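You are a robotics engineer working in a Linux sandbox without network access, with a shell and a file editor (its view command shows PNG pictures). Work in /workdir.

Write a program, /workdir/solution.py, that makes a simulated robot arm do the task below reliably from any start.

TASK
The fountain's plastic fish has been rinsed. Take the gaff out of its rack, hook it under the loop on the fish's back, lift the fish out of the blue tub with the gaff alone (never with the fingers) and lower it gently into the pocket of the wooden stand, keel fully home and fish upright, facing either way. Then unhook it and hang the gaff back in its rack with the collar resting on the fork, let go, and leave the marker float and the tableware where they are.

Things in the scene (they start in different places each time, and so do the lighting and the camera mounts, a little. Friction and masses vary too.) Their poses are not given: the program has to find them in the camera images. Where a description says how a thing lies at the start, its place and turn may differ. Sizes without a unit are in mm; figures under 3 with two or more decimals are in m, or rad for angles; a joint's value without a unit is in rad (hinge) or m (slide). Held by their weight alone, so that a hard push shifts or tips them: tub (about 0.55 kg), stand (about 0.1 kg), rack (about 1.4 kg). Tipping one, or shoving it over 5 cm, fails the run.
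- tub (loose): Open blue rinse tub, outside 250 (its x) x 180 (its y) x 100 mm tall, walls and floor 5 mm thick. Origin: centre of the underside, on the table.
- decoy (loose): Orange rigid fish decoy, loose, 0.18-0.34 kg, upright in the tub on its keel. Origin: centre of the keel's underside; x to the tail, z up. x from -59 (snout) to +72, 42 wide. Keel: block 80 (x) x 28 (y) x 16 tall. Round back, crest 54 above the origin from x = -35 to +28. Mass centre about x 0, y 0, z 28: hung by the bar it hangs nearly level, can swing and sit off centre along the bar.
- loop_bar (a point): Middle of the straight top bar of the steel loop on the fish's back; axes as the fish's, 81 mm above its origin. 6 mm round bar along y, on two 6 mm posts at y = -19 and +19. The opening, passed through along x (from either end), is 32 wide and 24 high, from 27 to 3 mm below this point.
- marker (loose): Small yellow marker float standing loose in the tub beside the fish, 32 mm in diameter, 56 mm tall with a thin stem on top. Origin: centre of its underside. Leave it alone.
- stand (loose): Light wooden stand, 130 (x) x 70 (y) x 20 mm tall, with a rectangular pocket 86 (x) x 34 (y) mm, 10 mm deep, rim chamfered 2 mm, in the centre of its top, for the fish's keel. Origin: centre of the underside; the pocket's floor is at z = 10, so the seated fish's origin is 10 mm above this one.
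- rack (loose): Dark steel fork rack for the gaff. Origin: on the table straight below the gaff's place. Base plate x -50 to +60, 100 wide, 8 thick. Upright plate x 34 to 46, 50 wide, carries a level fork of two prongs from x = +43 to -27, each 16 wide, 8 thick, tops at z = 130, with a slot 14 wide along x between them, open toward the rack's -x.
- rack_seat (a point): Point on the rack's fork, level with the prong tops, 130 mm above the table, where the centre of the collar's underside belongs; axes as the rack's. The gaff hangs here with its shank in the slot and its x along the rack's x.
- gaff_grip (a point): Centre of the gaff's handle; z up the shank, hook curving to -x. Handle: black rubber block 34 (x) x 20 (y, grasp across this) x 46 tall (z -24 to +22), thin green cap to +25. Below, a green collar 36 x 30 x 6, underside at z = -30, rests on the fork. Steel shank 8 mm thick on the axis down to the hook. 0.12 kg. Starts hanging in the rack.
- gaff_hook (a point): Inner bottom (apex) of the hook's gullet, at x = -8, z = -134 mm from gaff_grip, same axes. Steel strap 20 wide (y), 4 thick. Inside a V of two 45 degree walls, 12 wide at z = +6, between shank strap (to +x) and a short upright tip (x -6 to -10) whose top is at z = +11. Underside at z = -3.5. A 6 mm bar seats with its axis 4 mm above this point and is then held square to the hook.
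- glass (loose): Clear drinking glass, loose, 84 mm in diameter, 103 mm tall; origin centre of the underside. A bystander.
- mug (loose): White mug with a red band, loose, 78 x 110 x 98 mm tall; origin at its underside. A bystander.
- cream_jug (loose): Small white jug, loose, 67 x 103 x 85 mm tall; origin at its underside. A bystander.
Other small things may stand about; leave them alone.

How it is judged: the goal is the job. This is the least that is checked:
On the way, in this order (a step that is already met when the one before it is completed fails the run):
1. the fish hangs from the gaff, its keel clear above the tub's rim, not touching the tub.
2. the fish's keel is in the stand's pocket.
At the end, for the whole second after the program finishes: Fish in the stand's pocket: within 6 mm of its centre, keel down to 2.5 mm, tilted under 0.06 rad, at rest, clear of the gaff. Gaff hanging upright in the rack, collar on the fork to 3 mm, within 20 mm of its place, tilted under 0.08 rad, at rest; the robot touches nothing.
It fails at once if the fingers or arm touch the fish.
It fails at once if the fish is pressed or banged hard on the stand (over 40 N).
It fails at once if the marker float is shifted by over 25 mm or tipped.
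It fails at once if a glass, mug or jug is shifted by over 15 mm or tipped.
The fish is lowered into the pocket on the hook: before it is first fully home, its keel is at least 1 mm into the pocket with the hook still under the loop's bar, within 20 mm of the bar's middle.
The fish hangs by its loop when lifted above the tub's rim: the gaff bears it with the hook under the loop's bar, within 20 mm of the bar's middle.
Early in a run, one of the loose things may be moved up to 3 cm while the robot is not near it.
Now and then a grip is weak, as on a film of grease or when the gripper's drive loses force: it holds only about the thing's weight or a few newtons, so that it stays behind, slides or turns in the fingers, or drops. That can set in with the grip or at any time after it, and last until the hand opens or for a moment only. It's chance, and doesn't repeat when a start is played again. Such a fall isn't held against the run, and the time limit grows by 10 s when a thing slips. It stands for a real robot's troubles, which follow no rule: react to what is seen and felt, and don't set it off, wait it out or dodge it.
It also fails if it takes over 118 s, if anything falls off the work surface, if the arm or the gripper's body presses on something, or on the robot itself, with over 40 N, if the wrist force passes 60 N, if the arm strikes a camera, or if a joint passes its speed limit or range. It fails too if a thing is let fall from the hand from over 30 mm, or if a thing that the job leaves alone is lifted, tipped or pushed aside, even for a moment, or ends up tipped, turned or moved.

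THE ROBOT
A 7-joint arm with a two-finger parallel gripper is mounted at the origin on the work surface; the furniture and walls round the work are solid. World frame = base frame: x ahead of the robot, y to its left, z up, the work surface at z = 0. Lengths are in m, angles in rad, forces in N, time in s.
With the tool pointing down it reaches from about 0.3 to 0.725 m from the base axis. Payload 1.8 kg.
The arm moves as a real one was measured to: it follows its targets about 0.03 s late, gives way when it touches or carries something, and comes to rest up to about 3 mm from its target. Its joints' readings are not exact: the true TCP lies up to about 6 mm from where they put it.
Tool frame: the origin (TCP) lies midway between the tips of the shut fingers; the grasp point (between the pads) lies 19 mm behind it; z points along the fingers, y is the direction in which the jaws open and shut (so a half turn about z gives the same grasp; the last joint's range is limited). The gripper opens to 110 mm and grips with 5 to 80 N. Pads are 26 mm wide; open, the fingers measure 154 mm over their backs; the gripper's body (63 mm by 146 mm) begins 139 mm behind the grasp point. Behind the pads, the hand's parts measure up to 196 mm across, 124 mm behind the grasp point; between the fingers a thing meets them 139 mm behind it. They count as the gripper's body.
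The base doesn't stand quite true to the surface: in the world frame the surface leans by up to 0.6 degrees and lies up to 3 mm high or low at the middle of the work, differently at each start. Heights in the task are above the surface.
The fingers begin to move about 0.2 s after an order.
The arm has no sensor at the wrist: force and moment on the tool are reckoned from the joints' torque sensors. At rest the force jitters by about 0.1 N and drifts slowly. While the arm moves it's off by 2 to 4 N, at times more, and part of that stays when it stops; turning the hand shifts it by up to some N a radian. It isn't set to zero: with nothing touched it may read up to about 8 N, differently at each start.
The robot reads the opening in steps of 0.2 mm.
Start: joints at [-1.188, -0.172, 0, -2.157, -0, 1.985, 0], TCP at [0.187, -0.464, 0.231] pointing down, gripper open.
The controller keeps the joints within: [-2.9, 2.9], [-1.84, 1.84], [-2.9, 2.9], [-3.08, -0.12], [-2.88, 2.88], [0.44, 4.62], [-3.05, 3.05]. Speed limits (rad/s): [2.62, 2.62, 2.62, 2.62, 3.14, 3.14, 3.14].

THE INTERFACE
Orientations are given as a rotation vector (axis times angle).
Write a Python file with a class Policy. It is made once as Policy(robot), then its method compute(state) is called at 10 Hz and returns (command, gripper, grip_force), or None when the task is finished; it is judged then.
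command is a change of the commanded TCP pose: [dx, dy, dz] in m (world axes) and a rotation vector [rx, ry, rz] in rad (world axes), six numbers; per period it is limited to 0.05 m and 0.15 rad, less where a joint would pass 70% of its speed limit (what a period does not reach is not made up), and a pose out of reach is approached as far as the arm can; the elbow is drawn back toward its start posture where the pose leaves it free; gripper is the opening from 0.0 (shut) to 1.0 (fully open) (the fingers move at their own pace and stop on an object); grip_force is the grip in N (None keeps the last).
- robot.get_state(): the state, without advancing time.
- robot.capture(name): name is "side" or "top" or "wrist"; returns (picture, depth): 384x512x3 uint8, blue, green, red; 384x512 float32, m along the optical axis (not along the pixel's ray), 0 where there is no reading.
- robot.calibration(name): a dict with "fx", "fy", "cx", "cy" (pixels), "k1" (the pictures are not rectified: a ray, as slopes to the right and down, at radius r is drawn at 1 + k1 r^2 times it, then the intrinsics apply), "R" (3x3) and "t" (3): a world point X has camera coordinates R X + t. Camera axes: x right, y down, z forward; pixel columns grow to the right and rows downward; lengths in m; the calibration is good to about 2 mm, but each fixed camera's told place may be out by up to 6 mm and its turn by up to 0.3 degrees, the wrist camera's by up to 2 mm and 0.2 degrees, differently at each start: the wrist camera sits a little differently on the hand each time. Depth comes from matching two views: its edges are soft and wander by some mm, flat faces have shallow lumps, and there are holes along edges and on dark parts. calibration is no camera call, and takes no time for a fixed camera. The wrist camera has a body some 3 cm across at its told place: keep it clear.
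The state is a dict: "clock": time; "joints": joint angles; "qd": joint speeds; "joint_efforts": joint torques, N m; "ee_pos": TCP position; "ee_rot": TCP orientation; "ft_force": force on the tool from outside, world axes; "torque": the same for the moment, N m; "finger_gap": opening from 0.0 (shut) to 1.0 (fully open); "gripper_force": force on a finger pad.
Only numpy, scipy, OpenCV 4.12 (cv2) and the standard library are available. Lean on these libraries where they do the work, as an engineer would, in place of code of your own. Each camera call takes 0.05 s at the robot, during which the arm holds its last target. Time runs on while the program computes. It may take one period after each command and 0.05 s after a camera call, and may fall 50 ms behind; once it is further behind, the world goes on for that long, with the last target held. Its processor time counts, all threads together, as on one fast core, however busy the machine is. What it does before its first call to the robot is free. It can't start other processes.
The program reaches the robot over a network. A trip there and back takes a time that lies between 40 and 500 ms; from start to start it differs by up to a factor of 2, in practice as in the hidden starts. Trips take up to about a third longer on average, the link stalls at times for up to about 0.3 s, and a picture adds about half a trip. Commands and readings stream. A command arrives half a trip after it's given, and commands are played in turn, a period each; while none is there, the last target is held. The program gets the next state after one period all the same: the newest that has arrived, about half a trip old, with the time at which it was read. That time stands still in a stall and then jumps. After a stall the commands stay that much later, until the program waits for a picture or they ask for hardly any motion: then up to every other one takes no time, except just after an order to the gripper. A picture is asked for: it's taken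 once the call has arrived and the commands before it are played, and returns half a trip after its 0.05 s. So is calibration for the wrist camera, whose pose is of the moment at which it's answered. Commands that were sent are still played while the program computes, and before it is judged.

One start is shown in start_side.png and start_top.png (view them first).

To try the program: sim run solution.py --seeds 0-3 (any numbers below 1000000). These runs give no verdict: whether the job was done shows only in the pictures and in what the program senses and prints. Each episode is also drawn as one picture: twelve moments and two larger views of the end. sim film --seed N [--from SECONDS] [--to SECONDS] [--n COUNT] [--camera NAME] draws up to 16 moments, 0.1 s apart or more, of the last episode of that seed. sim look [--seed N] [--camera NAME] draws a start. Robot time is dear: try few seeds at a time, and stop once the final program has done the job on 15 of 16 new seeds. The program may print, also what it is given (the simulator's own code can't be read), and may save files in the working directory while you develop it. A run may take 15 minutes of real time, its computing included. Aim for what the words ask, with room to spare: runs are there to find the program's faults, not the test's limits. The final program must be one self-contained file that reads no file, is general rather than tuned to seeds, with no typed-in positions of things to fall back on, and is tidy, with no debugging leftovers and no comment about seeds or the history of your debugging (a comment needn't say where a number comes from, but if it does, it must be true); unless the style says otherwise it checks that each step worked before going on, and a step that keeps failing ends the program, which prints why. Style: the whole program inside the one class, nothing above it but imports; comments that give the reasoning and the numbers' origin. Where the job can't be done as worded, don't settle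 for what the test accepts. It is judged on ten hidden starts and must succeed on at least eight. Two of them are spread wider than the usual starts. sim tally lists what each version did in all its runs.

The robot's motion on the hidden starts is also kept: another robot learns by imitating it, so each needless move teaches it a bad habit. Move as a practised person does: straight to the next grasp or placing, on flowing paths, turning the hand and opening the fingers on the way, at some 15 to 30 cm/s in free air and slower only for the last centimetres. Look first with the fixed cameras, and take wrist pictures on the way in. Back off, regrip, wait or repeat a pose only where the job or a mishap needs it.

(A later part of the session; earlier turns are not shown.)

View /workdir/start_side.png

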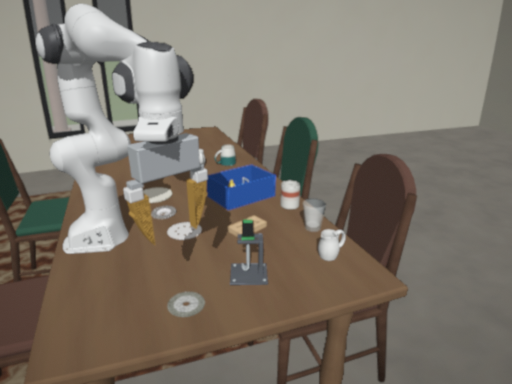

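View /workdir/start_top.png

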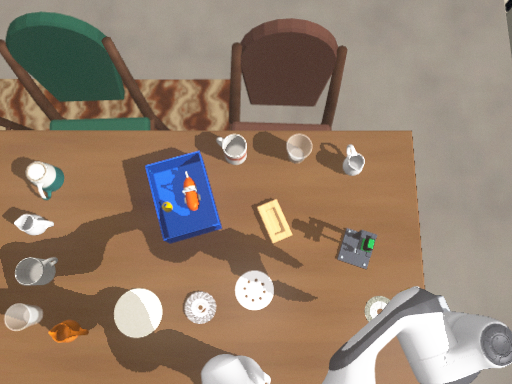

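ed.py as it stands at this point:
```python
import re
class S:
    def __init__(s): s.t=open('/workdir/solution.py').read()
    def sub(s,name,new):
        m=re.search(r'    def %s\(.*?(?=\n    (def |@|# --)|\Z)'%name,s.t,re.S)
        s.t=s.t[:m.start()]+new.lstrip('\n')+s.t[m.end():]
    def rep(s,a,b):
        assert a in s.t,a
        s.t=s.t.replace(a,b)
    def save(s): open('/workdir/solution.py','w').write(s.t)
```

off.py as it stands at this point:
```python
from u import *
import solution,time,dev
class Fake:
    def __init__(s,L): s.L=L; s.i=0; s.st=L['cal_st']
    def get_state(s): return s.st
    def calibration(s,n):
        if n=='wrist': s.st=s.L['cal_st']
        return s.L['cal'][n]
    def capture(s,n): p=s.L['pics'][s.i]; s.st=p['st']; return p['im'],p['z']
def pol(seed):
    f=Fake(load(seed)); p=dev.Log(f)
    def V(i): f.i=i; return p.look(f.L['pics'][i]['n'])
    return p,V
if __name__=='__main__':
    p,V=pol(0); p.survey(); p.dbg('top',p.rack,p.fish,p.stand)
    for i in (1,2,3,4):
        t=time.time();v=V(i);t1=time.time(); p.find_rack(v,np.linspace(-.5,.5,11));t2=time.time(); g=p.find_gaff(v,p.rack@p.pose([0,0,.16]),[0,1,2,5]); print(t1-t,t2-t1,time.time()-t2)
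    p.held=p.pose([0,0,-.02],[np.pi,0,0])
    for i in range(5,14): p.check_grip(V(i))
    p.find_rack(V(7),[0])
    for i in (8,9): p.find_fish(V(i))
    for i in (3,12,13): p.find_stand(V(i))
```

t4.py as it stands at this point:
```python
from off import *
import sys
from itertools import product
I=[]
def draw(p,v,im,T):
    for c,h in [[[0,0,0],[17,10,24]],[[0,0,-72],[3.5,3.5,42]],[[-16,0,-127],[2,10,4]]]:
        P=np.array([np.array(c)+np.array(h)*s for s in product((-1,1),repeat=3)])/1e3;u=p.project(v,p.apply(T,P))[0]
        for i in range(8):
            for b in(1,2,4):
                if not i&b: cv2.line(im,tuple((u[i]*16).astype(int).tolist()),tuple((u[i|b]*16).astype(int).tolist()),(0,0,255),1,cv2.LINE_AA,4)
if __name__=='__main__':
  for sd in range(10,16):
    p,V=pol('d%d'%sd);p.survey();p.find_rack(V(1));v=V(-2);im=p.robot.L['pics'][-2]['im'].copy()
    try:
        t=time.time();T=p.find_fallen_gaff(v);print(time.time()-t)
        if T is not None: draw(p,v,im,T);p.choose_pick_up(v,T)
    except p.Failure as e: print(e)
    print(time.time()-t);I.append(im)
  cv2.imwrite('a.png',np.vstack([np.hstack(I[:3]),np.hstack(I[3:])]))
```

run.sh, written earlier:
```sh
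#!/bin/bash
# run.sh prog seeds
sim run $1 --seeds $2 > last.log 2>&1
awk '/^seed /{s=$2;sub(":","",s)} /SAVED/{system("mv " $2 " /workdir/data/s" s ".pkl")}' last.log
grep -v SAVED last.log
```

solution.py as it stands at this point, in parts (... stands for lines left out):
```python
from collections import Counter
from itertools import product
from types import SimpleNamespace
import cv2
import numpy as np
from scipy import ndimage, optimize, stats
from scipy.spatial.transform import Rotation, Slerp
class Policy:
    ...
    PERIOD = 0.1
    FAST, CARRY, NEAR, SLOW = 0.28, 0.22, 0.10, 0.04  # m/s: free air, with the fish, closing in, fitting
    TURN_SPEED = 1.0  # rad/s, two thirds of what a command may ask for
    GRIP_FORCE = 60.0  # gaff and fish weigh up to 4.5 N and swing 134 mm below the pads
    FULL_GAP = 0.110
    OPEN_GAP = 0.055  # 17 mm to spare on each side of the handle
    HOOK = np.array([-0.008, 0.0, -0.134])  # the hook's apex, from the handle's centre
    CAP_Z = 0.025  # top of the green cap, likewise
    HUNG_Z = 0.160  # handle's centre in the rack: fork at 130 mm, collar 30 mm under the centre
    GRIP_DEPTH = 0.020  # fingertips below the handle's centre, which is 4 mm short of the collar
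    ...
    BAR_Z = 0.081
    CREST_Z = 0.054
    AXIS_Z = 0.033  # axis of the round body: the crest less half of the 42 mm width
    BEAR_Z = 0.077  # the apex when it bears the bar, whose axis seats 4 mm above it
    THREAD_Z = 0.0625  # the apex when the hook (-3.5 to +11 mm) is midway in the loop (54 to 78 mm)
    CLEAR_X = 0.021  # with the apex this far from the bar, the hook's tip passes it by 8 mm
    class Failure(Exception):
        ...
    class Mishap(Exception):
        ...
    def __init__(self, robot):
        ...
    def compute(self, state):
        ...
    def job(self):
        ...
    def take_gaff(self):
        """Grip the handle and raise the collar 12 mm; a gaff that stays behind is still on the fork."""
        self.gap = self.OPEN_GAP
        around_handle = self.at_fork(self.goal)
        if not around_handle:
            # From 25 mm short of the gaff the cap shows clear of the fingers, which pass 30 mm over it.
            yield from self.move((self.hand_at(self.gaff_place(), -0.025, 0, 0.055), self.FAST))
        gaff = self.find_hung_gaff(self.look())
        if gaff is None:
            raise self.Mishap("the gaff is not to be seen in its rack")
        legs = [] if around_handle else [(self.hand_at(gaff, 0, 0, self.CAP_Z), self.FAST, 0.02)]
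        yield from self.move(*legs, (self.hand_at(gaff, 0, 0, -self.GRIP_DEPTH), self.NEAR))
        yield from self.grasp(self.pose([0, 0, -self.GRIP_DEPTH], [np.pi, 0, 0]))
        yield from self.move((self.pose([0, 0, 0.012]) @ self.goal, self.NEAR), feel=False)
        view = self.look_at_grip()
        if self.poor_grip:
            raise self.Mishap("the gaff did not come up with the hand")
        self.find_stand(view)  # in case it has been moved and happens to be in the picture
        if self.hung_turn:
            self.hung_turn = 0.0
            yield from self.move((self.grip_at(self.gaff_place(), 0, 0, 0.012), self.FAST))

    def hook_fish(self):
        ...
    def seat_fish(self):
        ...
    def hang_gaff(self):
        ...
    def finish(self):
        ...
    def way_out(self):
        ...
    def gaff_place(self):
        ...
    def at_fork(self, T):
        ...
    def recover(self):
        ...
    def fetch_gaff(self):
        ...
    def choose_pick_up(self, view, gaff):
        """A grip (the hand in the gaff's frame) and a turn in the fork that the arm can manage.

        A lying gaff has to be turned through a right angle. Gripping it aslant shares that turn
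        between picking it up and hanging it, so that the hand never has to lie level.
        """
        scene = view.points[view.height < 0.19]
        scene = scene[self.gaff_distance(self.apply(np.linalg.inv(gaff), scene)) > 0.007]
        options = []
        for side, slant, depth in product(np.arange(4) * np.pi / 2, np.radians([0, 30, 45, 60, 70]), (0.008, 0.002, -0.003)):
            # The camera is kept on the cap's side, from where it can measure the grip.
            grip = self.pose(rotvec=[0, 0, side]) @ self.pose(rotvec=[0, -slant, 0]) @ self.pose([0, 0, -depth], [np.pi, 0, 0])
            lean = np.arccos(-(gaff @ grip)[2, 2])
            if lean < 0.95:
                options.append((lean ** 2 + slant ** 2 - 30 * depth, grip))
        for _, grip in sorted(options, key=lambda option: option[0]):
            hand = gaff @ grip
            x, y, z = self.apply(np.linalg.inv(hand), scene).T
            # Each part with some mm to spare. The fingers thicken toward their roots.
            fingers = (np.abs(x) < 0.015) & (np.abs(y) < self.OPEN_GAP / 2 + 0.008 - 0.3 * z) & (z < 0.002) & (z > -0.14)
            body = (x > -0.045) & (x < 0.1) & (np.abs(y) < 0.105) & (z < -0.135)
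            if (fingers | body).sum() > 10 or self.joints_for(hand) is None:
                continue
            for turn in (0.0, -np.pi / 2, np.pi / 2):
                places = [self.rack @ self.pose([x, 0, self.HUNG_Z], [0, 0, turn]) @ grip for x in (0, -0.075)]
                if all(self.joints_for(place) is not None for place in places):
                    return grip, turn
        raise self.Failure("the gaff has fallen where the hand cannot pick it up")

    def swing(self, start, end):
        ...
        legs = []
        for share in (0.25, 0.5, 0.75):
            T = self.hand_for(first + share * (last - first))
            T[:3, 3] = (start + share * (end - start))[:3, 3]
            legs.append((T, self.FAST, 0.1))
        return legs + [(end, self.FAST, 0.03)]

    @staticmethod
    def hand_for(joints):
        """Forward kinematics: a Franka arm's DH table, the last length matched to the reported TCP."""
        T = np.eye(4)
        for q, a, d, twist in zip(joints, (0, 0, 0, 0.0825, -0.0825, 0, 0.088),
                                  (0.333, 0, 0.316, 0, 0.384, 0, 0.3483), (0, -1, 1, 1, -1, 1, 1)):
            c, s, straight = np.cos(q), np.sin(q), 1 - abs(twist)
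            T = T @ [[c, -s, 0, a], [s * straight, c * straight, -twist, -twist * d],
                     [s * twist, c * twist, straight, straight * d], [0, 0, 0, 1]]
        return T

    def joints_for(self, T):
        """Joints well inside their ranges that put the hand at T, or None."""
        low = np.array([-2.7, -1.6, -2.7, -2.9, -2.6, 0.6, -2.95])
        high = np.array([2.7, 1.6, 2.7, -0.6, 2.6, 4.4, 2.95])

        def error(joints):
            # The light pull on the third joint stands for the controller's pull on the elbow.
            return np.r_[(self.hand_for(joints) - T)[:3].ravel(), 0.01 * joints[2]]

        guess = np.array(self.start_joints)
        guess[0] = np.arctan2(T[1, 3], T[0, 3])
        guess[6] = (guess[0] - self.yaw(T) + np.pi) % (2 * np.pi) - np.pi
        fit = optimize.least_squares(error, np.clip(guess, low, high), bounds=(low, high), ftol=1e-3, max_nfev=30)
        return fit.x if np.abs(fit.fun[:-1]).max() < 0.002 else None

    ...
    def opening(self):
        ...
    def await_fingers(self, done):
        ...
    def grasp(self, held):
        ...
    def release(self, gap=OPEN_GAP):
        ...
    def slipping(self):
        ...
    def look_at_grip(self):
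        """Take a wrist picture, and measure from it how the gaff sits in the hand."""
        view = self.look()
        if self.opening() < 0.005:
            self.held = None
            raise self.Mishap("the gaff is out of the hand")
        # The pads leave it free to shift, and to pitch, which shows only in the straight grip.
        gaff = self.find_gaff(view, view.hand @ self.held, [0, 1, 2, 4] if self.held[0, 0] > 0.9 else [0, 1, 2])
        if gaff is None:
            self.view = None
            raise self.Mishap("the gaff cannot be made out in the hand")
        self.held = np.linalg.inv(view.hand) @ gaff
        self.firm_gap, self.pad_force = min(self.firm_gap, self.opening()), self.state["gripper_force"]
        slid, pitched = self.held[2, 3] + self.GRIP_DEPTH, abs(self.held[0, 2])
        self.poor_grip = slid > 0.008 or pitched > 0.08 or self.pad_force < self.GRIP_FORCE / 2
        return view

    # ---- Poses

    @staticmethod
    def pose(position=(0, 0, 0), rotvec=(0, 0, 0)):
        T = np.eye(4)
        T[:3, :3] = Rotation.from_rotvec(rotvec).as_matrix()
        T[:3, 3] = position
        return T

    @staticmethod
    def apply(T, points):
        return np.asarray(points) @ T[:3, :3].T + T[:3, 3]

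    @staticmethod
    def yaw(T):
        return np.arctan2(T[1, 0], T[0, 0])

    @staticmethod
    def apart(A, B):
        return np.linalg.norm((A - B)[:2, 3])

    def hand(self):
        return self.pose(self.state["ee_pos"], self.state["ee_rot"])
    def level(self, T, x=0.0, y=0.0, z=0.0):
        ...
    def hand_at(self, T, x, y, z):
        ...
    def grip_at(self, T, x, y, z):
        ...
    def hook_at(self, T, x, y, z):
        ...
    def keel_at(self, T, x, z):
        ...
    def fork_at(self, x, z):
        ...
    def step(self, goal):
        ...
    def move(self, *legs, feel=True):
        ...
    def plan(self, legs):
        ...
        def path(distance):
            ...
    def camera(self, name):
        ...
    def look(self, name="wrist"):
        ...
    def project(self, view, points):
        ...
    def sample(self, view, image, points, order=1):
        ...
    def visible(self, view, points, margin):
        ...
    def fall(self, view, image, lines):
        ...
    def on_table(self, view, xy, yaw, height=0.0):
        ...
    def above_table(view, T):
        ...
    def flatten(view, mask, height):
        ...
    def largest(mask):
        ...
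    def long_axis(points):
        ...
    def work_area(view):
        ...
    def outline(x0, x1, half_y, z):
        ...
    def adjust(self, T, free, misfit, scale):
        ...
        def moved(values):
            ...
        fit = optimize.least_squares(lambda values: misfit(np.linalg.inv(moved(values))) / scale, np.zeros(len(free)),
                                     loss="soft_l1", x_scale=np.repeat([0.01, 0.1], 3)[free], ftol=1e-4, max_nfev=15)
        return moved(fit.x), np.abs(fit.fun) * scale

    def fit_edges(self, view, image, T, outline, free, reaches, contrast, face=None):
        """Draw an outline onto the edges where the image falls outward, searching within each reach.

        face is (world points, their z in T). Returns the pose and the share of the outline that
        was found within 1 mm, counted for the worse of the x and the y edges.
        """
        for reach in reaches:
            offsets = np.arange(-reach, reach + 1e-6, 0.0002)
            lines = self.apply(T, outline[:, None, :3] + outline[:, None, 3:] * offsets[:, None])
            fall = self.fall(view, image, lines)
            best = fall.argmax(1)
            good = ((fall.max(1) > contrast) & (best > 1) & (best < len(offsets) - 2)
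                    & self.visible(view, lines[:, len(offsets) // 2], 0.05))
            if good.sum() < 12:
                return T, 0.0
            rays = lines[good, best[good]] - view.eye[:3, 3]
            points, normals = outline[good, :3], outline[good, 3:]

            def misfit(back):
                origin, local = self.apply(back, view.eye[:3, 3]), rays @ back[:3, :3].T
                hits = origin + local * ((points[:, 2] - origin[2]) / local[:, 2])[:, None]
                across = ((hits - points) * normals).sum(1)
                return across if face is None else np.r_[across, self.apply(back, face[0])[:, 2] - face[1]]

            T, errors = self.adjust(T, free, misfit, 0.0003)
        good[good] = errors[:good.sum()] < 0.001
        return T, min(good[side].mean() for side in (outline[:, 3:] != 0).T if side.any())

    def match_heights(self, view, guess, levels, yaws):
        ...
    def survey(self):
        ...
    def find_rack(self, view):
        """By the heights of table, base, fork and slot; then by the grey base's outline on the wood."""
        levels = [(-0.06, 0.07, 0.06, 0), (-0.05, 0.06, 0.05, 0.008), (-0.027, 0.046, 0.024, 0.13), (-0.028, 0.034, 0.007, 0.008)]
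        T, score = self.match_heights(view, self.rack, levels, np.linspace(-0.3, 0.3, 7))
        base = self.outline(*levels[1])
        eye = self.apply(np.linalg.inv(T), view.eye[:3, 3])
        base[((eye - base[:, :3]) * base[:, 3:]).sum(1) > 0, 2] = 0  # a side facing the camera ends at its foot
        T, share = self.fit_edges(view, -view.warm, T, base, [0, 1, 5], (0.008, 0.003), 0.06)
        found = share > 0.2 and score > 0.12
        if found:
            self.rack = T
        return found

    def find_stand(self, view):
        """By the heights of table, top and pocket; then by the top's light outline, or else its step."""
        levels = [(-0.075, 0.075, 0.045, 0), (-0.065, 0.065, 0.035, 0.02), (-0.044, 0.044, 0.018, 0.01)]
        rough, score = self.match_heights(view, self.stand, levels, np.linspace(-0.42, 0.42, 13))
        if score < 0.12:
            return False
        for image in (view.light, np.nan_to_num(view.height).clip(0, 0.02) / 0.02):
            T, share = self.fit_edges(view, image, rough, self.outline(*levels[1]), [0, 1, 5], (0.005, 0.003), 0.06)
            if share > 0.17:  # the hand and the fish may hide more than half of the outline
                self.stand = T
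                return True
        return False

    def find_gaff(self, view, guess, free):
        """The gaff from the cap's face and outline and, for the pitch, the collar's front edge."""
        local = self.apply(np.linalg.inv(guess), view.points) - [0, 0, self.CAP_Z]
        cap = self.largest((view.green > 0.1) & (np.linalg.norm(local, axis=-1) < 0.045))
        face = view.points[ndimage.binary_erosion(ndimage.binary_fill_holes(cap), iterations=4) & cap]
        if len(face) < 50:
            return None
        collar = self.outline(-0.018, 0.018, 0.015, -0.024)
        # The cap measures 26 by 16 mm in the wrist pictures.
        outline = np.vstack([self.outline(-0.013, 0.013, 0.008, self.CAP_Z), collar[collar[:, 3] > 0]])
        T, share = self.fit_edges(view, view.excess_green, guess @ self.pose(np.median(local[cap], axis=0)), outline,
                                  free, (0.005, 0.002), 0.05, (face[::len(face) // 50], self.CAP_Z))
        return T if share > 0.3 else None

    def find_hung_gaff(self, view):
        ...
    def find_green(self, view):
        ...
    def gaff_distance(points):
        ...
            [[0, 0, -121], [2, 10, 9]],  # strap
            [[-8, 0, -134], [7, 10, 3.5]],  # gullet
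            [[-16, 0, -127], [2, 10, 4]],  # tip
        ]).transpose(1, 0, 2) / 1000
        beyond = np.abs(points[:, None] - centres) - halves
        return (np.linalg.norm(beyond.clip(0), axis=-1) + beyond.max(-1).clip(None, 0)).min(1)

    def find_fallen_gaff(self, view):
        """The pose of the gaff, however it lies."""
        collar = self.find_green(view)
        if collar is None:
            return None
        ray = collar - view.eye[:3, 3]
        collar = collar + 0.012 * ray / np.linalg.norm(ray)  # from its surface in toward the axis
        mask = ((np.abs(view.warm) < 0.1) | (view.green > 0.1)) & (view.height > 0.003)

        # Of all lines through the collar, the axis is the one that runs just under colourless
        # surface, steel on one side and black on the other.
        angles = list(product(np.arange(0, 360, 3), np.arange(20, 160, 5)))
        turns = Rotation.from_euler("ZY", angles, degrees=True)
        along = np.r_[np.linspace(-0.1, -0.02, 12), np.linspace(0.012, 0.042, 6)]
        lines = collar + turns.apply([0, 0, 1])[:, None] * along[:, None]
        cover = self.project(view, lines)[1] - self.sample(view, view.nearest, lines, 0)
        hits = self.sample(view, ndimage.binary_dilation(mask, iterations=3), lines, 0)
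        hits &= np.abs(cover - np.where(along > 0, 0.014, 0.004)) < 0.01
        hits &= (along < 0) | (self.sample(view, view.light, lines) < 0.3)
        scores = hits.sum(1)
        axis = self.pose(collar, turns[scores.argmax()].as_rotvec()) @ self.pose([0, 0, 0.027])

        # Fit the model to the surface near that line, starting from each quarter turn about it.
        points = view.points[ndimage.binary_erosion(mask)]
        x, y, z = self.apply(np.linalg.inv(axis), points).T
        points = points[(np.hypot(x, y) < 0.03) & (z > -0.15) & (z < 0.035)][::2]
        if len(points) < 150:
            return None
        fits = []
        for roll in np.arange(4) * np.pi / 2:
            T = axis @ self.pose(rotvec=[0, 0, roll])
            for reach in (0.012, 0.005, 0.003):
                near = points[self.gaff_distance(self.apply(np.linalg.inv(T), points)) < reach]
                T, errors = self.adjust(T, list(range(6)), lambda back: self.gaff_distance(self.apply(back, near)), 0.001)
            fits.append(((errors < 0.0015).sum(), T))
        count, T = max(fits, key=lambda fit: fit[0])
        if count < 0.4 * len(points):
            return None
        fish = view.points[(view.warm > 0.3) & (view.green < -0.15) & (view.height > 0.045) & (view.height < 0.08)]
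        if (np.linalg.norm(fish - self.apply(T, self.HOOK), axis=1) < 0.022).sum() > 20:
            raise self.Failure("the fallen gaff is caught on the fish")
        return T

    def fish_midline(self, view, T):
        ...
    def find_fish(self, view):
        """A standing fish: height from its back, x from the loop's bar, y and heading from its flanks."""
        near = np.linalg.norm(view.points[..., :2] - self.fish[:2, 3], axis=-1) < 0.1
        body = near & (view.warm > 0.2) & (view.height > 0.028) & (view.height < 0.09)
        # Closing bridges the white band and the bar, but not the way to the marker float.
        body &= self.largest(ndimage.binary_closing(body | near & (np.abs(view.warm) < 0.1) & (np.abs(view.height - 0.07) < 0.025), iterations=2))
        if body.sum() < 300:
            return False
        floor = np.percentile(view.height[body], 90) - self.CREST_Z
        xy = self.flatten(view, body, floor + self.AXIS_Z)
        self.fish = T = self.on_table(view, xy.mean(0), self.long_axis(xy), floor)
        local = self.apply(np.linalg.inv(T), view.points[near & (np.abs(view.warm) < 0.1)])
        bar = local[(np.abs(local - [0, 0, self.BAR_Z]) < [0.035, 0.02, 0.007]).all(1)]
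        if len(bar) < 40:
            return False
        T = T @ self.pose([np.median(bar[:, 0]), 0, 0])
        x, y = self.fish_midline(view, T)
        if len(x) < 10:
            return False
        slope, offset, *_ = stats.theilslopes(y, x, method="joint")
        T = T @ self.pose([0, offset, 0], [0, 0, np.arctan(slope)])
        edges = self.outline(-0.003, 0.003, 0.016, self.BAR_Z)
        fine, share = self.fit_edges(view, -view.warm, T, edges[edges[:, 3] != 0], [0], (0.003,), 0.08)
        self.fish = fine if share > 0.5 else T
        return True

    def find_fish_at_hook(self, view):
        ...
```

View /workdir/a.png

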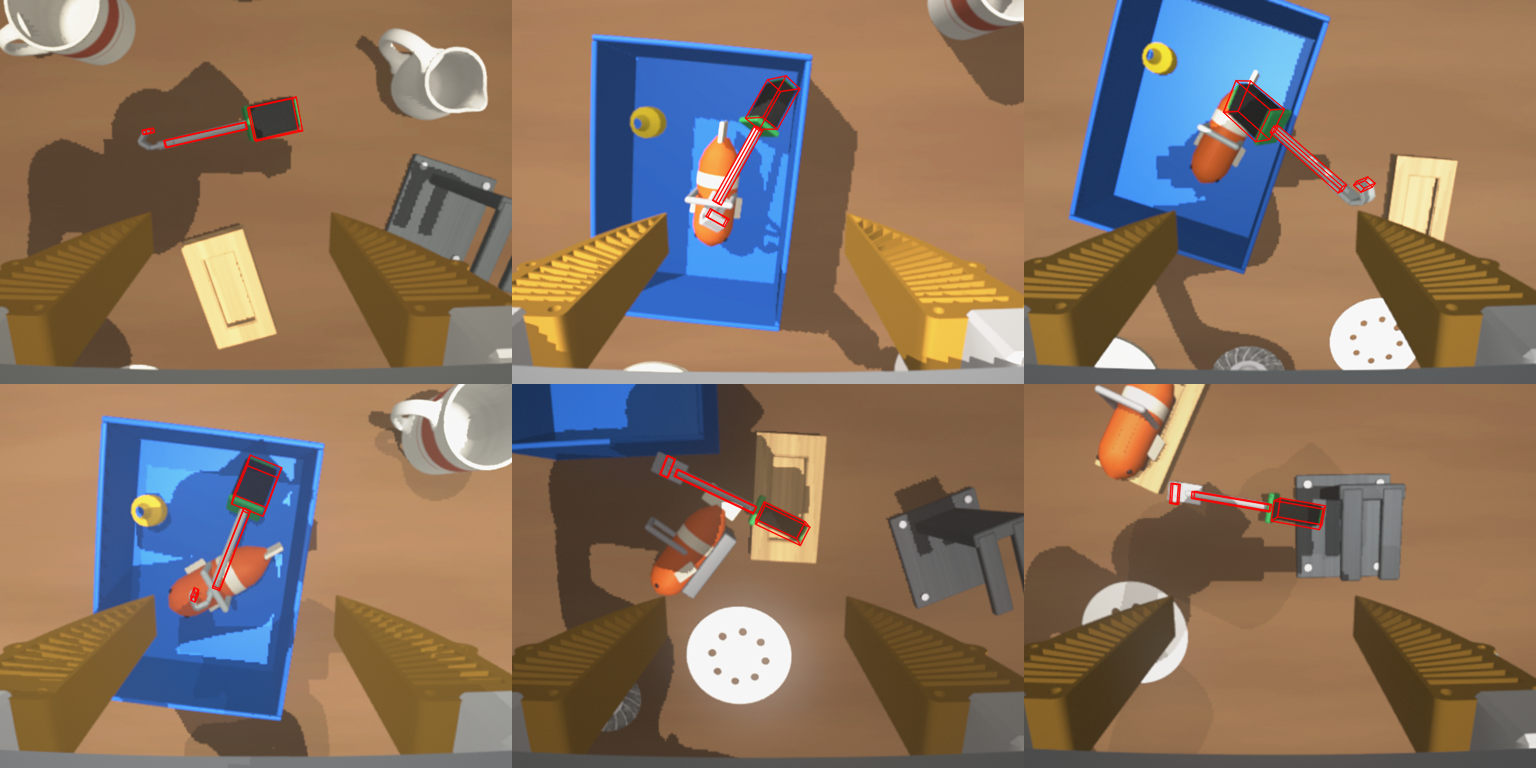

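```bash
cd /workdir; python3 - <<'E'
from ed import S
s=S()
s.rep('''Returns the pose and the share of the outline that
        was found within 1 mm, counted for the worse of the x and the y edges.''','''Returns the pose, and the shares of the outline's
        ends (facing x) and sides (facing y) that were found within 1 mm.''')
s.rep("return T, 0.0\n","return T, [0.0, 0.0]\n")
s.rep("min(good[side].mean() for side in (outline[:, 3:] != 0).T if side.any())","[good[facing].mean() for facing in (outline[:, 3:] != 0).T if facing.any()]")
s.rep("T, share = self.fit_edges(view, -view.warm, T, base,","T, (_, sides) = self.fit_edges(view, -view.warm, T, base,")
s.rep("found = share > 0.2 and score > 0.12","found = sides > 0.3 and score > 0.12  # the ends may be hidden, but along the slot there is room")
s.rep("T, share = self","T, shares = self");s.rep("fine, share = self","fine, shares = self")
s.rep("if share > ","if min(shares) > ")
s.rep('''        if (np.linalg.norm(fish - self.apply(T, self.HOOK), axis=1) < 0.022).sum() > 20:
''','''        # With the shank's lower end on the fish's back, it is through the loop.
        if (np.linalg.norm(fish - self.apply(T, [0, 0, -0.11]), axis=1) < 0.027).sum() > 20:
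''')
s.save()
E
sed -i 's/s.sh=o\[1\]/s.sh=np.array(o[1])/' dev.py
cat > t5.py <<'E'
from off import *
from itertools import product
for sd in (10,12,14):
    p,V=pol('d%d'%sd);p.survey();p.find_rack(V(1));v=V(-2);gaff=p.find_fallen_gaff(v)
    print(abs(p.hand_for(p.state['joints'])-p.hand()).max(),p.joints_for(p.hand()),p.state['joints'])
    scene = v.points[v.height < 0.19];scene = scene[p.gaff_distance(p.apply(np.linalg.inv(gaff), scene)) > 0.007]
    for side, slant, depth in product(np.arange(4) * np.pi / 2, np.radians([0, 30, 45, 60, 70]), (0.002,)):
        grip = p.pose(rotvec=[0, 0, side]) @ p.pose(rotvec=[0, -slant, 0]) @ p.pose([0, 0, -depth], [np.pi, 0, 0]);hand=gaff@grip
        lean=np.arccos(-hand[2,2])
        if lean>.95: continue
        x,y,z=p.apply(np.linalg.inv(hand),scene).T
        fingers = (np.abs(x) < 0.015) & (np.abs(y) < p.OPEN_GAP / 2 + 0.008 - 0.3 * z) & (z < 0.002) & (z > -0.14)
        body = (x > -0.045) & (x < 0.1) & (np.abs(y) < 0.105) & (z < -0.135)
        print(round(side,2),round(slant,2),round(lean,2),fingers.sum(),body.sum(),p.joints_for(hand))
        for t in(0,-np.pi/2,np.pi/2,np.pi): print('     ',[p.joints_for(p.rack @ p.pose([x, 0, p.HUNG_Z], [0, 0, t]) @ grip) for x in(0,-.075)])
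E
python3 t5.py
```

```text
2.8 rack 1 [ 521.7 -395.    -0.2][   1.    5. -285.] 0.3822 [0.55 1.  ]
10.1 FALLEN [ 630.1 -213.4   12.6][ -238.  2222. -1996.]
1.4302795059428774e-15 [-0.3205  0.1413 -0.     -1.9065  0.0055  2.0492 -0.3226] [-0.4467  0.1425  0.1323 -1.9065 -0.0156  2.0492 -0.3081]
1.57 0.79 0.89 86 4511 None
      [array([-0.9647,  0.965 , -0.    , -0.8235,  0.6088,  1.2826, -2.2251]), array([-1.02  ,  0.6668, -0.    , -1.3207,  0.5571,  1.42  , -2.3822])]
      [array([-0.651 ,  0.0247, -0.    , -2.3685,  1.5617,  2.8868, -1.8266]), array([-0.7287, -0.1611, -0.    , -2.5746,  1.5753,  2.8346, -1.9006])]
      [None, None]
      [array([-0.3159,  0.3364,  0.    , -1.894 , -0.9108,  2.0351,  2.0511]), array([-0.3281,  0.1356,  0.    , -2.1726, -0.9491,  2.0892,  2.1155])]
1.57 1.05 0.63 12 1709 [-0.5551  1.1467  0.     -0.7823  0.4407  1.4705  0.7405]
      [None, array([-1.0954,  0.9432, -0.    , -1.0031,  0.7082,  1.1568, -2.3625])]
      [array([-0.7637,  0.0276, -0.    , -2.4457,  2.1992,  2.6276, -2.5214]), array([ 0.6975, -1.3843, -1.4335, -2.7481,  0.9108,  3.8292, -2.0855])]
      [None, None]
      [array([-0.5285,  0.4707,  0.3643, -1.8658, -1.2467,  1.755 ,  2.304 ]), array([-0.3458,  0.258 ,  0.1449, -2.1513, -1.1758,  1.8753,  2.3636])]
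1.57 1.22 0.46 0 520 [-0.4933  0.8852 -0.     -1.2001  0.3493  1.7657  0.7377]
      [None, array([-1.1375,  1.2023, -0.    , -0.6771,  0.8519,  0.9625, -2.2685])]
      [array([ 0.8642, -1.6   , -1.6249, -2.649 ,  0.4829,  3.8758, -1.9925]), array([ 0.5881, -1.6   , -1.6157, -2.8412,  0.5624,  3.8131, -2.0827])]
      [None, None]
      [array([-0.641 ,  0.625 ,  0.5778, -1.8315, -1.4618,  1.5043,  2.4181]), array([-0.4357,  0.3839,  0.3158, -2.1159, -1.3168,  1.6711,  2.4984])]
3.1 rack 1 [ 526.8 -322.4    6.5][  -5.   -9. -194.] 0.3946 [0.5 1. ]
11.7 FALLEN [572.2 108.2  86.4][ 286. 2313. 1140.]
1.7488181042191187e-15 [ 0.182  -0.1433 -0.     -2.1434  0.0014  1.9973  0.1821] [ 0.0489 -0.1446  0.1273 -2.1434  0.0215  1.9971  0.1666]
3.4 rack 1 [ 396.2 -283.5    2.1][ -4.  -7. 379.] 0.3975 [0.525 1.   ]
17.4 FALLEN [432.1 -95.9  36.8][  865. -1485.   906.]
7.771561172376096e-16 [-0.1855 -0.4826 -0.     -2.5372 -0.0006  2.0546 -0.1847] [-0.1468 -0.4829 -0.0357 -2.5372 -0.0193  2.0544 -0.1689]
3.14 0.79 0.85 15 3785 [-0.7289  0.1936 -0.     -2.4823  1.0323  2.1101  0.442 ]
      [array([-0.2936,  0.4294,  0.    , -1.6784, -0.4591,  1.464 ,  2.5763]), array([-0.3798,  0.2628,  0.    , -1.9324, -0.5076,  1.5749,  2.553 ])]
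      [array([-0.8229,  0.6237, -0.    , -1.3515,  0.2758,  1.2428, -2.7865]), array([-0.9225,  0.5393, -0.    , -1.4854,  0.2019,  1.2694, -2.8913])]
      [array([-0.4252, -0.4537,  0.    , -2.848 , -1.3684,  2.6178,  1.9368]), None]
      [array([-1.0444, -0.2174, -0.    , -2.5946,  1.0447,  2.1921, -2.149 ]), array([-1.2544, -0.2214, -0.    , -2.5871,  0.9376,  2.0635, -2.232 ])]
3.14 1.05 0.59 0 2675 [-0.5479  0.0199 -0.     -2.592   0.933   2.3703  0.6835]
      [array([-0.2266,  0.6838,  0.    , -1.4203, -0.5552,  1.2102,  2.5935]), array([-0.3028,  0.4945,  0.    , -1.7359, -0.5935,  1.3504,  2.6098])]
      [array([-0.8667,  1.0194,  0.    , -0.8198,  0.3775,  0.8576, -2.7245]), array([-0.9536,  0.8843,  0.    , -1.0521,  0.2621,  0.924 , -2.8646])]
      [array([-0.7335, -0.4306,  0.4969, -2.8998, -1.6839,  2.5242,  2.4645]), None]
      [array([-1.2065, -0.0723, -0.    , -2.5849,  1.2392,  1.9758, -2.4528]), array([-1.4111, -0.0454, -0.    , -2.5472,  1.088 ,  1.8603, -2.4933])]
3.14 1.22 0.42 1 484 [-0.4209 -0.0537 -0.     -2.6446  0.7731  2.5279  0.9288]
      [array([-0.1927,  0.8659,  0.    , -1.2351, -0.6296,  1.0431,  2.5745]), array([-0.2656,  0.6548,  0.    , -1.6032, -0.6495,  1.2047,  2.625 ])]
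      [None, None]
      [None, None]
      [array([ 0.3519, -0.7049, -1.6422, -2.6203,  0.7998,  2.3773, -2.3196]), array([ 0.2136, -0.6663, -1.7025, -2.5671,  0.6611,  2.1953, -2.3033])]
```

```bash
cd /workdir; python3 - <<'E'
from ed import S
s=S()
a=s.t.index("        options = []\n");b=s.t.index('        raise self.Failure("the gaff has fallen where')
s.t=s.t[:a]+'''        options = []
        for side, slant, depth in product(np.radians([0, 90, 180, 270]), np.radians([0, 30, 45, 58, 70, -45, -58, -70]),
                                          (0.008, 0.003, -0.002)):
            grip = self.pose(rotvec=[0, 0, side]) @ self.pose(rotvec=[0, -slant, 0]) @ self.pose([0, 0, -depth], [np.pi, 0, 0])
            lean = np.arccos(-(gaff @ grip)[2, 2])
            if lean < 0.95:
                options.append((lean ** 2 + slant ** 2 - 30 * depth, grip))  # an even share and a deep grip are best
        for _, grip in sorted(options, key=lambda option: option[0]):
            hand = gaff @ grip
            x, y, z = self.apply(np.linalg.inv(hand), scene).T
            # Each part, with some mm to spare, and all that it sweeps on its way in.
            fingers = (np.abs(x) < 0.015) & (np.abs(y) < self.OPEN_GAP / 2 + 0.008 - 0.3 * z.clip(-0.14)) & (z < 0.002)
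            body = (np.abs(x) < 0.04) & (np.abs(y) < 0.105) & (z < -0.135)
            camera = (x > 0) & (x < 0.095) & (np.abs(y) < 0.035) & (z < -0.195)
            wrist = (np.hypot(x, y) < 0.09) & (z < -0.235)
            if (fingers | body | camera | wrist).sum() > 10 or self.joints_for(hand) is None:
                continue
            for turn in np.radians([0, -90, 90, 180]):  # the shank is round, so the gaff hangs at any turn
                place, before = [self.rack @ self.pose([along, 0, self.HUNG_Z], [0, 0, turn]) for along in (0, -0.075)]
                if all(self.joints_for(T) is not None for T in (place @ grip, before @ grip, self.hand_at(place, 0, 0, 0))):
                    return grip, turn
'''+s.t[b:]
s.rep("-1.6, -2.7, -2.9","-1.6, -0.4, -2.85");s.rep("1.6, 2.7, -0.6","1.6, 0.4, -0.7")
s.rep("yield from self.move((self.grip_at(self.gaff_place(), 0, 0, 0.012), self.FAST))","yield from self.move(*self.swing(self.goal, self.fork_at(0, 0.012)))")
s.rep('''        # The pads leave it free to shift, and to pitch, which shows only in the straight grip.
        gaff = self.find_gaff(view, view.hand @ self.held, [0, 1, 2, 4] if self.held[0, 0] > 0.9 else [0, 1, 2])
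''','''        guess = view.hand @ self.held
        if self.held[0, 0] > 0.9:  # the usual, straight grip, in which the gaff can shift and pitch
            gaff = self.find_gaff(view, guess, [0, 1, 2, 4])
        elif self.held[0, 2] > -0.3:  # picked up aslant, its cap toward the camera
            gaff = self.find_gaff(view, guess, [0, 1, 2])
        else:  # or its side
            gaff, _ = self.fit_gaff(view.points[ndimage.binary_erosion(self.gaff_colours(view))], guess)
''')
s.rep('''        mask = ((np.abs(view.warm) < 0.1) | (view.green > 0.1)) & (view.height > 0.003)
''','''        mask = self.gaff_colours(view)
''')
a=s.t.index("        # Fit the model to the surface near");b=s.t.index("        fish = view.points[(view.warm > 0.3)")
s.t=s.t[:a]+'''        # The hook tells which of the quarter turns about that line is the right one.
        points = view.points[ndimage.binary_erosion(mask)]
        fits = [self.fit_gaff(points, axis @ self.pose(rotvec=[0, 0, roll])) for roll in np.radians([0, 90, 180, 270])]
        T, _ = max(fits, key=lambda fit: fit[1])
        if T is None:
            return None
'''+s.t[b:]
s.rep('''    def find_fallen_gaff(''','''    @staticmethod
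    def gaff_colours(view):
        return ((np.abs(view.warm) < 0.1) | (view.green > 0.1)) & (view.height > 0.003)

    def fit_gaff(self, points, T):
        """Draw the model onto the points near it. Returns its pose, or None, and how many lie on it."""
        x, y, z = self.apply(np.linalg.inv(T), points).T
        points = points[(np.hypot(x, y) < 0.035) & (z > -0.15) & (z < 0.04)][::2]
        for reach in (0.012, 0.005, 0.003):
            near = points[self.gaff_distance(self.apply(np.linalg.inv(T), points)) < reach]
            if len(near) < 150:
                return None, 0
            T, errors = self.adjust(T, list(range(6)), lambda back: self.gaff_distance(self.apply(back, near)), 0.001)
        return T, (errors < 0.0015).sum()

    def find_fallen_gaff(''')
s.save()
E
python3 t4.py; (cd cases; touch a-hook_fish-11 b-hook_fish-15 c-hook_fish-18 d-hook_fish-6); ./run.sh inj.py 40-43 | grep -vE ' (stand|hang|fish) [01]'
```

```text
2.8 rack 1 [ 521.7 -395.    -0.2][   1.    5. -285.] 0.3822 [0.55 1.  ]
10.1 FALLEN [ 630.1 -213.4   12.6][ -238.  2222. -1996.]
0.3839442729949951
the gaff has fallen where the hand cannot pick it up
0.581043004989624
3.1 rack 1 [ 386.4 -448.    -3.2][ -9.  -4. 257.] 0.3726 [0.575 1.   ]
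the fallen gaff is caught on the fish
0.46807336807250977
3.1 rack 1 [ 526.8 -322.4    6.5][  -5.   -9. -194.] 0.3946 [0.5 1. ]
11.7 FALLEN [572.2 108.2  86.4][ 289. 2313. 1141.]
0.4328596591949463
the gaff has fallen where the hand cannot pick it up
0.5215702056884766
3.1 rack 1 [ 438.2 -400.8    2.9][ -1.   2. 253.] 0.4049 [0.525 1.   ]
the fallen gaff is caught on the fish
0.30469179153442383
3.4 rack 1 [ 396.2 -283.5    2.1][ -4.  -7. 379.] 0.3975 [0.525 1.   ]
17.4 FALLEN [432.1 -95.7  36.8][  866. -1483.   903.]
0.3684406280517578
the gaff has fallen where the hand cannot pick it up
0.5147628784179688
2.9 rack 1 [ 388.5 -282.2   -1.5][ 9. -3. 31.] 0.4147 [0.55 1.  ]
21.9 FALLEN [ 409.2 -234.2   23.5][ 1228.   935. -1332.]
0.44472289085388184
the gaff has fallen where the hand cannot pick it up
0.588118314743042
seed 40: ran (44.75 s, 1.27 s of it while the program computed)
  peaks (forces smoothed over 0.04 s; joint_speed as a share of its limit): {'wrist_N': 13.51, 'joint_speed': 0.79}
  printed:
    CASE a-hook_fish-11
    3.0 rack 1 [ 414.3 -453.5    2.3][ -5.   9. 243.] 0.3811 [0.55 1.  ]
    3.0 HUNG [28.   1.1 57.9][ -2. -13. -11.] [ -1.7  -0.8 160.7][ 0. -0.  2.] [1. 1.]
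    5.6 gaff [  0.8  -0.3 -20.6][-0. -3. -0.] [ -2.3  -1.  172.8][ 4. -2.  3.] [1. 1.]
    7.5 s: the grip on the gaff gave way
    7.9 s: the gaff is out of the hand
    8.8 rack 1 [ 415.3 -453.5    2. ][ -4.   7. 242.] 0.4743 [0.8 0.5]
    8.8 gaff NONE [0.8 0.5]
    10.1 FALLEN [ 465.  -335.4   14.1][1093. 1542. 1373.]
    10.1 PICK [-0.     -0.7071 -0.7071] [0.     0.0014 0.0014] 0.0 [-0.3129  1.1105 -0.     -0.9524 -0.5087  1.317   2.5715]
    22.5 rack 1 [ 416.7 -455.3    4.2][ -1.  11. 247.] 0.5103 [0.775 0.475]
    28.2 rack 1 [ 416.  -450.9    0.4][-10.  17. 253.] 0.4873 [0.5 1. ]
    28.2 gaff NONE [0.5 1. ]
    28.2 s: the gaff is not to be seen in its rack
    28.7 rack 1 [ 418.2 -451.3    3.2][-10.  10. 254.] 0.4629 [0.5 1. ]
    28.7 gaff NONE [0.5 1. ]
    31.0 FALLEN None
    31.0 s: the fallen gaff is not to be seen
    31.4 rack 0 [ 418.2 -451.3    3.2][-10.  10. 254.] 0.0213 [0. 0.]
    34.4 FALLEN None
    34.4 s: the fallen gaff is not to be seen
    34.9 rack 0 [ 418.2 -451.3    3.2][-10.  10. 254.] 0.1478 [0.5   0.025]
    37.4 FALLEN None
    37.4 s: the fallen gaff is not to be seen
    37.8 rack 0 [ 418.2 -451.3    3.2][-10.  10. 254.] 0.0723 [0. 0.]
    40.4 FALLEN None
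    40.4 s: the fallen gaff is not to be seen
    40.8 rack 0 [ 418.2 -451.3    3.2][-10.  10. 254.] 0.0718 [0. 0.]
    43.4 FALLEN None
    43.4 s: the fallen gaff is not to be seen
    Stopped: time after time, the fallen gaff is not to be seen
seed 41: stopped at 35.88 s: the force at the wrist passed 60 N (35.88 s, 2.49 s of it while the program computed)
  peaks (forces smoothed over 0.04 s; joint_speed as a share of its limit): {'wrist_N': 60.86, 'joint_speed': 0.81}
  printed:
    CASE b-hook_fish-15
    3.4 rack 1 [ 477.5 -340.1    7.1][-13.  -1. 213.] 0.4182 [0.575 1.   ]
    3.4 HUNG [26.   7.8 51.4][-11.  -5. -11.] [ -1.3  -0.4 160. ][-0.  0. 15.] [1. 1.]
    6.0 gaff [  0.6   1.2 -20.6][-0.  8. -0.] [ -1.7  -2.7 172.2][12. -4. 16.] [1.    0.975]
    8.3 s: the grip on the gaff gave way
    8.7 s: the gaff is out of the hand
    9.8 rack 1 [ 478.8 -340.3    7.5][-12.  -2. 213.] 0.3795 [0.5  0.35]
    9.8 gaff NONE [0.5  0.35]
    11.3 FALLEN [ 529.3 -162.2   17.6][ 888. 1765. 1564.]
    11.3 PICK [-0.     -0.7071 -0.7071] [0.     0.0014 0.0014] 0.0 [ 0.014   1.0375 -0.     -1.0773 -0.4887  1.3464  2.6185]
    23.6 s: the hand met something
    25.4 rack 1 [ 483.1 -328.3    7.3][-13.  -4. 231.] 0.2913 [0.35 0.5 ]
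    28.4 rack 1 [ 480.4 -333.3    7.6][-13.  -3. 224.] 0.3539 [0.625 0.475]
    28.4 gaff NONE [0.625 0.475]
    28.4 s: the gaff is not to be seen in its rack
    29.0 rack 1 [ 480.4 -333.3    7.6][-14.  -3. 225.] 0.3444 [0.625 0.475]
    29.0 gaff NONE [0.625 0.475]
    32.2 FALLEN [ 344.4 -402.2   19.7][-1158.  1477. -1353.]
    32.2 PICK [ 0.      0.7071 -0.7071] [-0.     -0.0014  0.0014] -1.5708 [-0.6404  1.1568 -0.     -0.8333 -0.3337  1.1627 -0.3697]
seed 42: ran (12.55 s, 0.88 s of it while the program computed)
  peaks (forces smoothed over 0.04 s; joint_speed as a share of its limit): {'wrist_N': 2.29, 'joint_speed': 0.21}
  printed:
    CASE d-hook_fish-6
    3.5 rack 1 [ 503.6 -386.4    1.2][  2.  -3. 265.] 0.3912 [0.55 1.  ]
    3.5 HUNG [24.7  0.1 56.8][  4.   0. -33.] [  1.8   0.5 160.4][-0. -0. 27.] [1. 1.]
    6.1 gaff [  0.4   0.3 -20.6][-0. 12. -0.] [  1.4  -0.3 172.4][-2. -4. 27.] [1. 1.]
    7.5 s: the grip on the gaff gave way
    8.0 s: the gaff is out of the hand
    9.0 rack 1 [ 503.7 -386.     1.3][  2.  -4. 264.] 0.415 [0.7 1. ]
    9.0 gaff NONE [0.2833 0.75  ]
    10.6 FALLEN [ 443.2 -392.5  134.5][ 1464.  -844. -1100.]
    Stopped: the gaff has fallen where the hand cannot pick it up
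seed 43: ran (40.33 s, 2.14 s of it while the program computed)
  peaks (forces smoothed over 0.04 s; joint_speed as a share of its limit): {'wrist_N': 11.21, 'joint_speed': 0.71}
  printed:
    CASE c-hook_fish-18
    3.1 rack 1 [ 342.2 -345.7    3.6][ -7.  -7. 273.] 0.401 [0.55 1.  ]
    3.1 HUNG [26.5  3.8 53.1][-6.  9. -3.] [  1.2  -0.  160.1][ 0. -0.  6.] [1. 1.]
    5.6 gaff [ -1.1   1.1 -20.4][-0.  5. -0.] [  0.9  -0.5 172.2][ 8. -5.  8.] [1. 1.]
    5.6 s: the gaff did not come up with the hand
    7.2 rack 1 [ 341.6 -346.3    3.6][ -7.  -6. 270.] 0.2132 [0.525 0.725]
    7.2 HUNG [ -1.3   0.8 -20.4][-9. 10. -4.] [  0.3   0.9 160.2][-0. -0.  7.] [1. 1.]
    9.1 gaff [ -0.2   1.2 -20.3][-0. 13.  0.] [ -0.   -1.  172.3][ 5. -6.  6.] [1.   0.85]
    11.6 s: the grip on the gaff gave way
    12.0 s: the gaff is out of the hand
    13.0 rack 0 [ 341.6 -346.3    3.6][ -7.  -6. 270.] 0.1944 [0.5   0.125]
    14.2 FALLEN [ 504.9 -110.4   16.1][1175. 1433. 1312.]
    14.2 PICK [-0.     -0.7071 -0.7071] [0.     0.0014 0.0014] -1.5708 [-0.0622  1.2236  0.     -0.7084 -0.2268  1.079   2.8534]
    28.7 rack 0 [ 341.6 -346.3    3.6][ -7.  -6. 270.] 0.0 [0. 0.]
    28.7 s: the rack is not to be seen
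    31.4 rack 0 [ 341.6 -346.3    3.6][ -7.  -6. 270.] 0.0013 [0. 0.]
    31.4 s: the rack is not to be seen
    33.9 rack 0 [ 341.6 -346.3    3.6][ -7.  -6. 270.] 0.0072 [0. 0.]
    33.9 s: the rack is not to be seen
    36.4 rack 0 [ 341.6 -346.3    3.6][ -7.  -6. 270.] 0.0136 [0. 0.]
    36.4 s: the rack is not to be seen
    38.8 rack 0 [ 341.6 -346.3    3.6][ -7.  -6. 270.] 0.0188 [0. 0.]
    38.8 s: the rack is not to be seen
    Stopped: time after time, the rack is not to be seen
seed 40 drawn, picture: /workdir/pics/film_43_40.png
seed 41 drawn, picture: /workdir/pics/film_43_41.png
seed 42 drawn, picture: /workdir/pics/film_43_42.png
seed 43 drawn, picture: /workdir/pics/film_43_43.png
4 run
```

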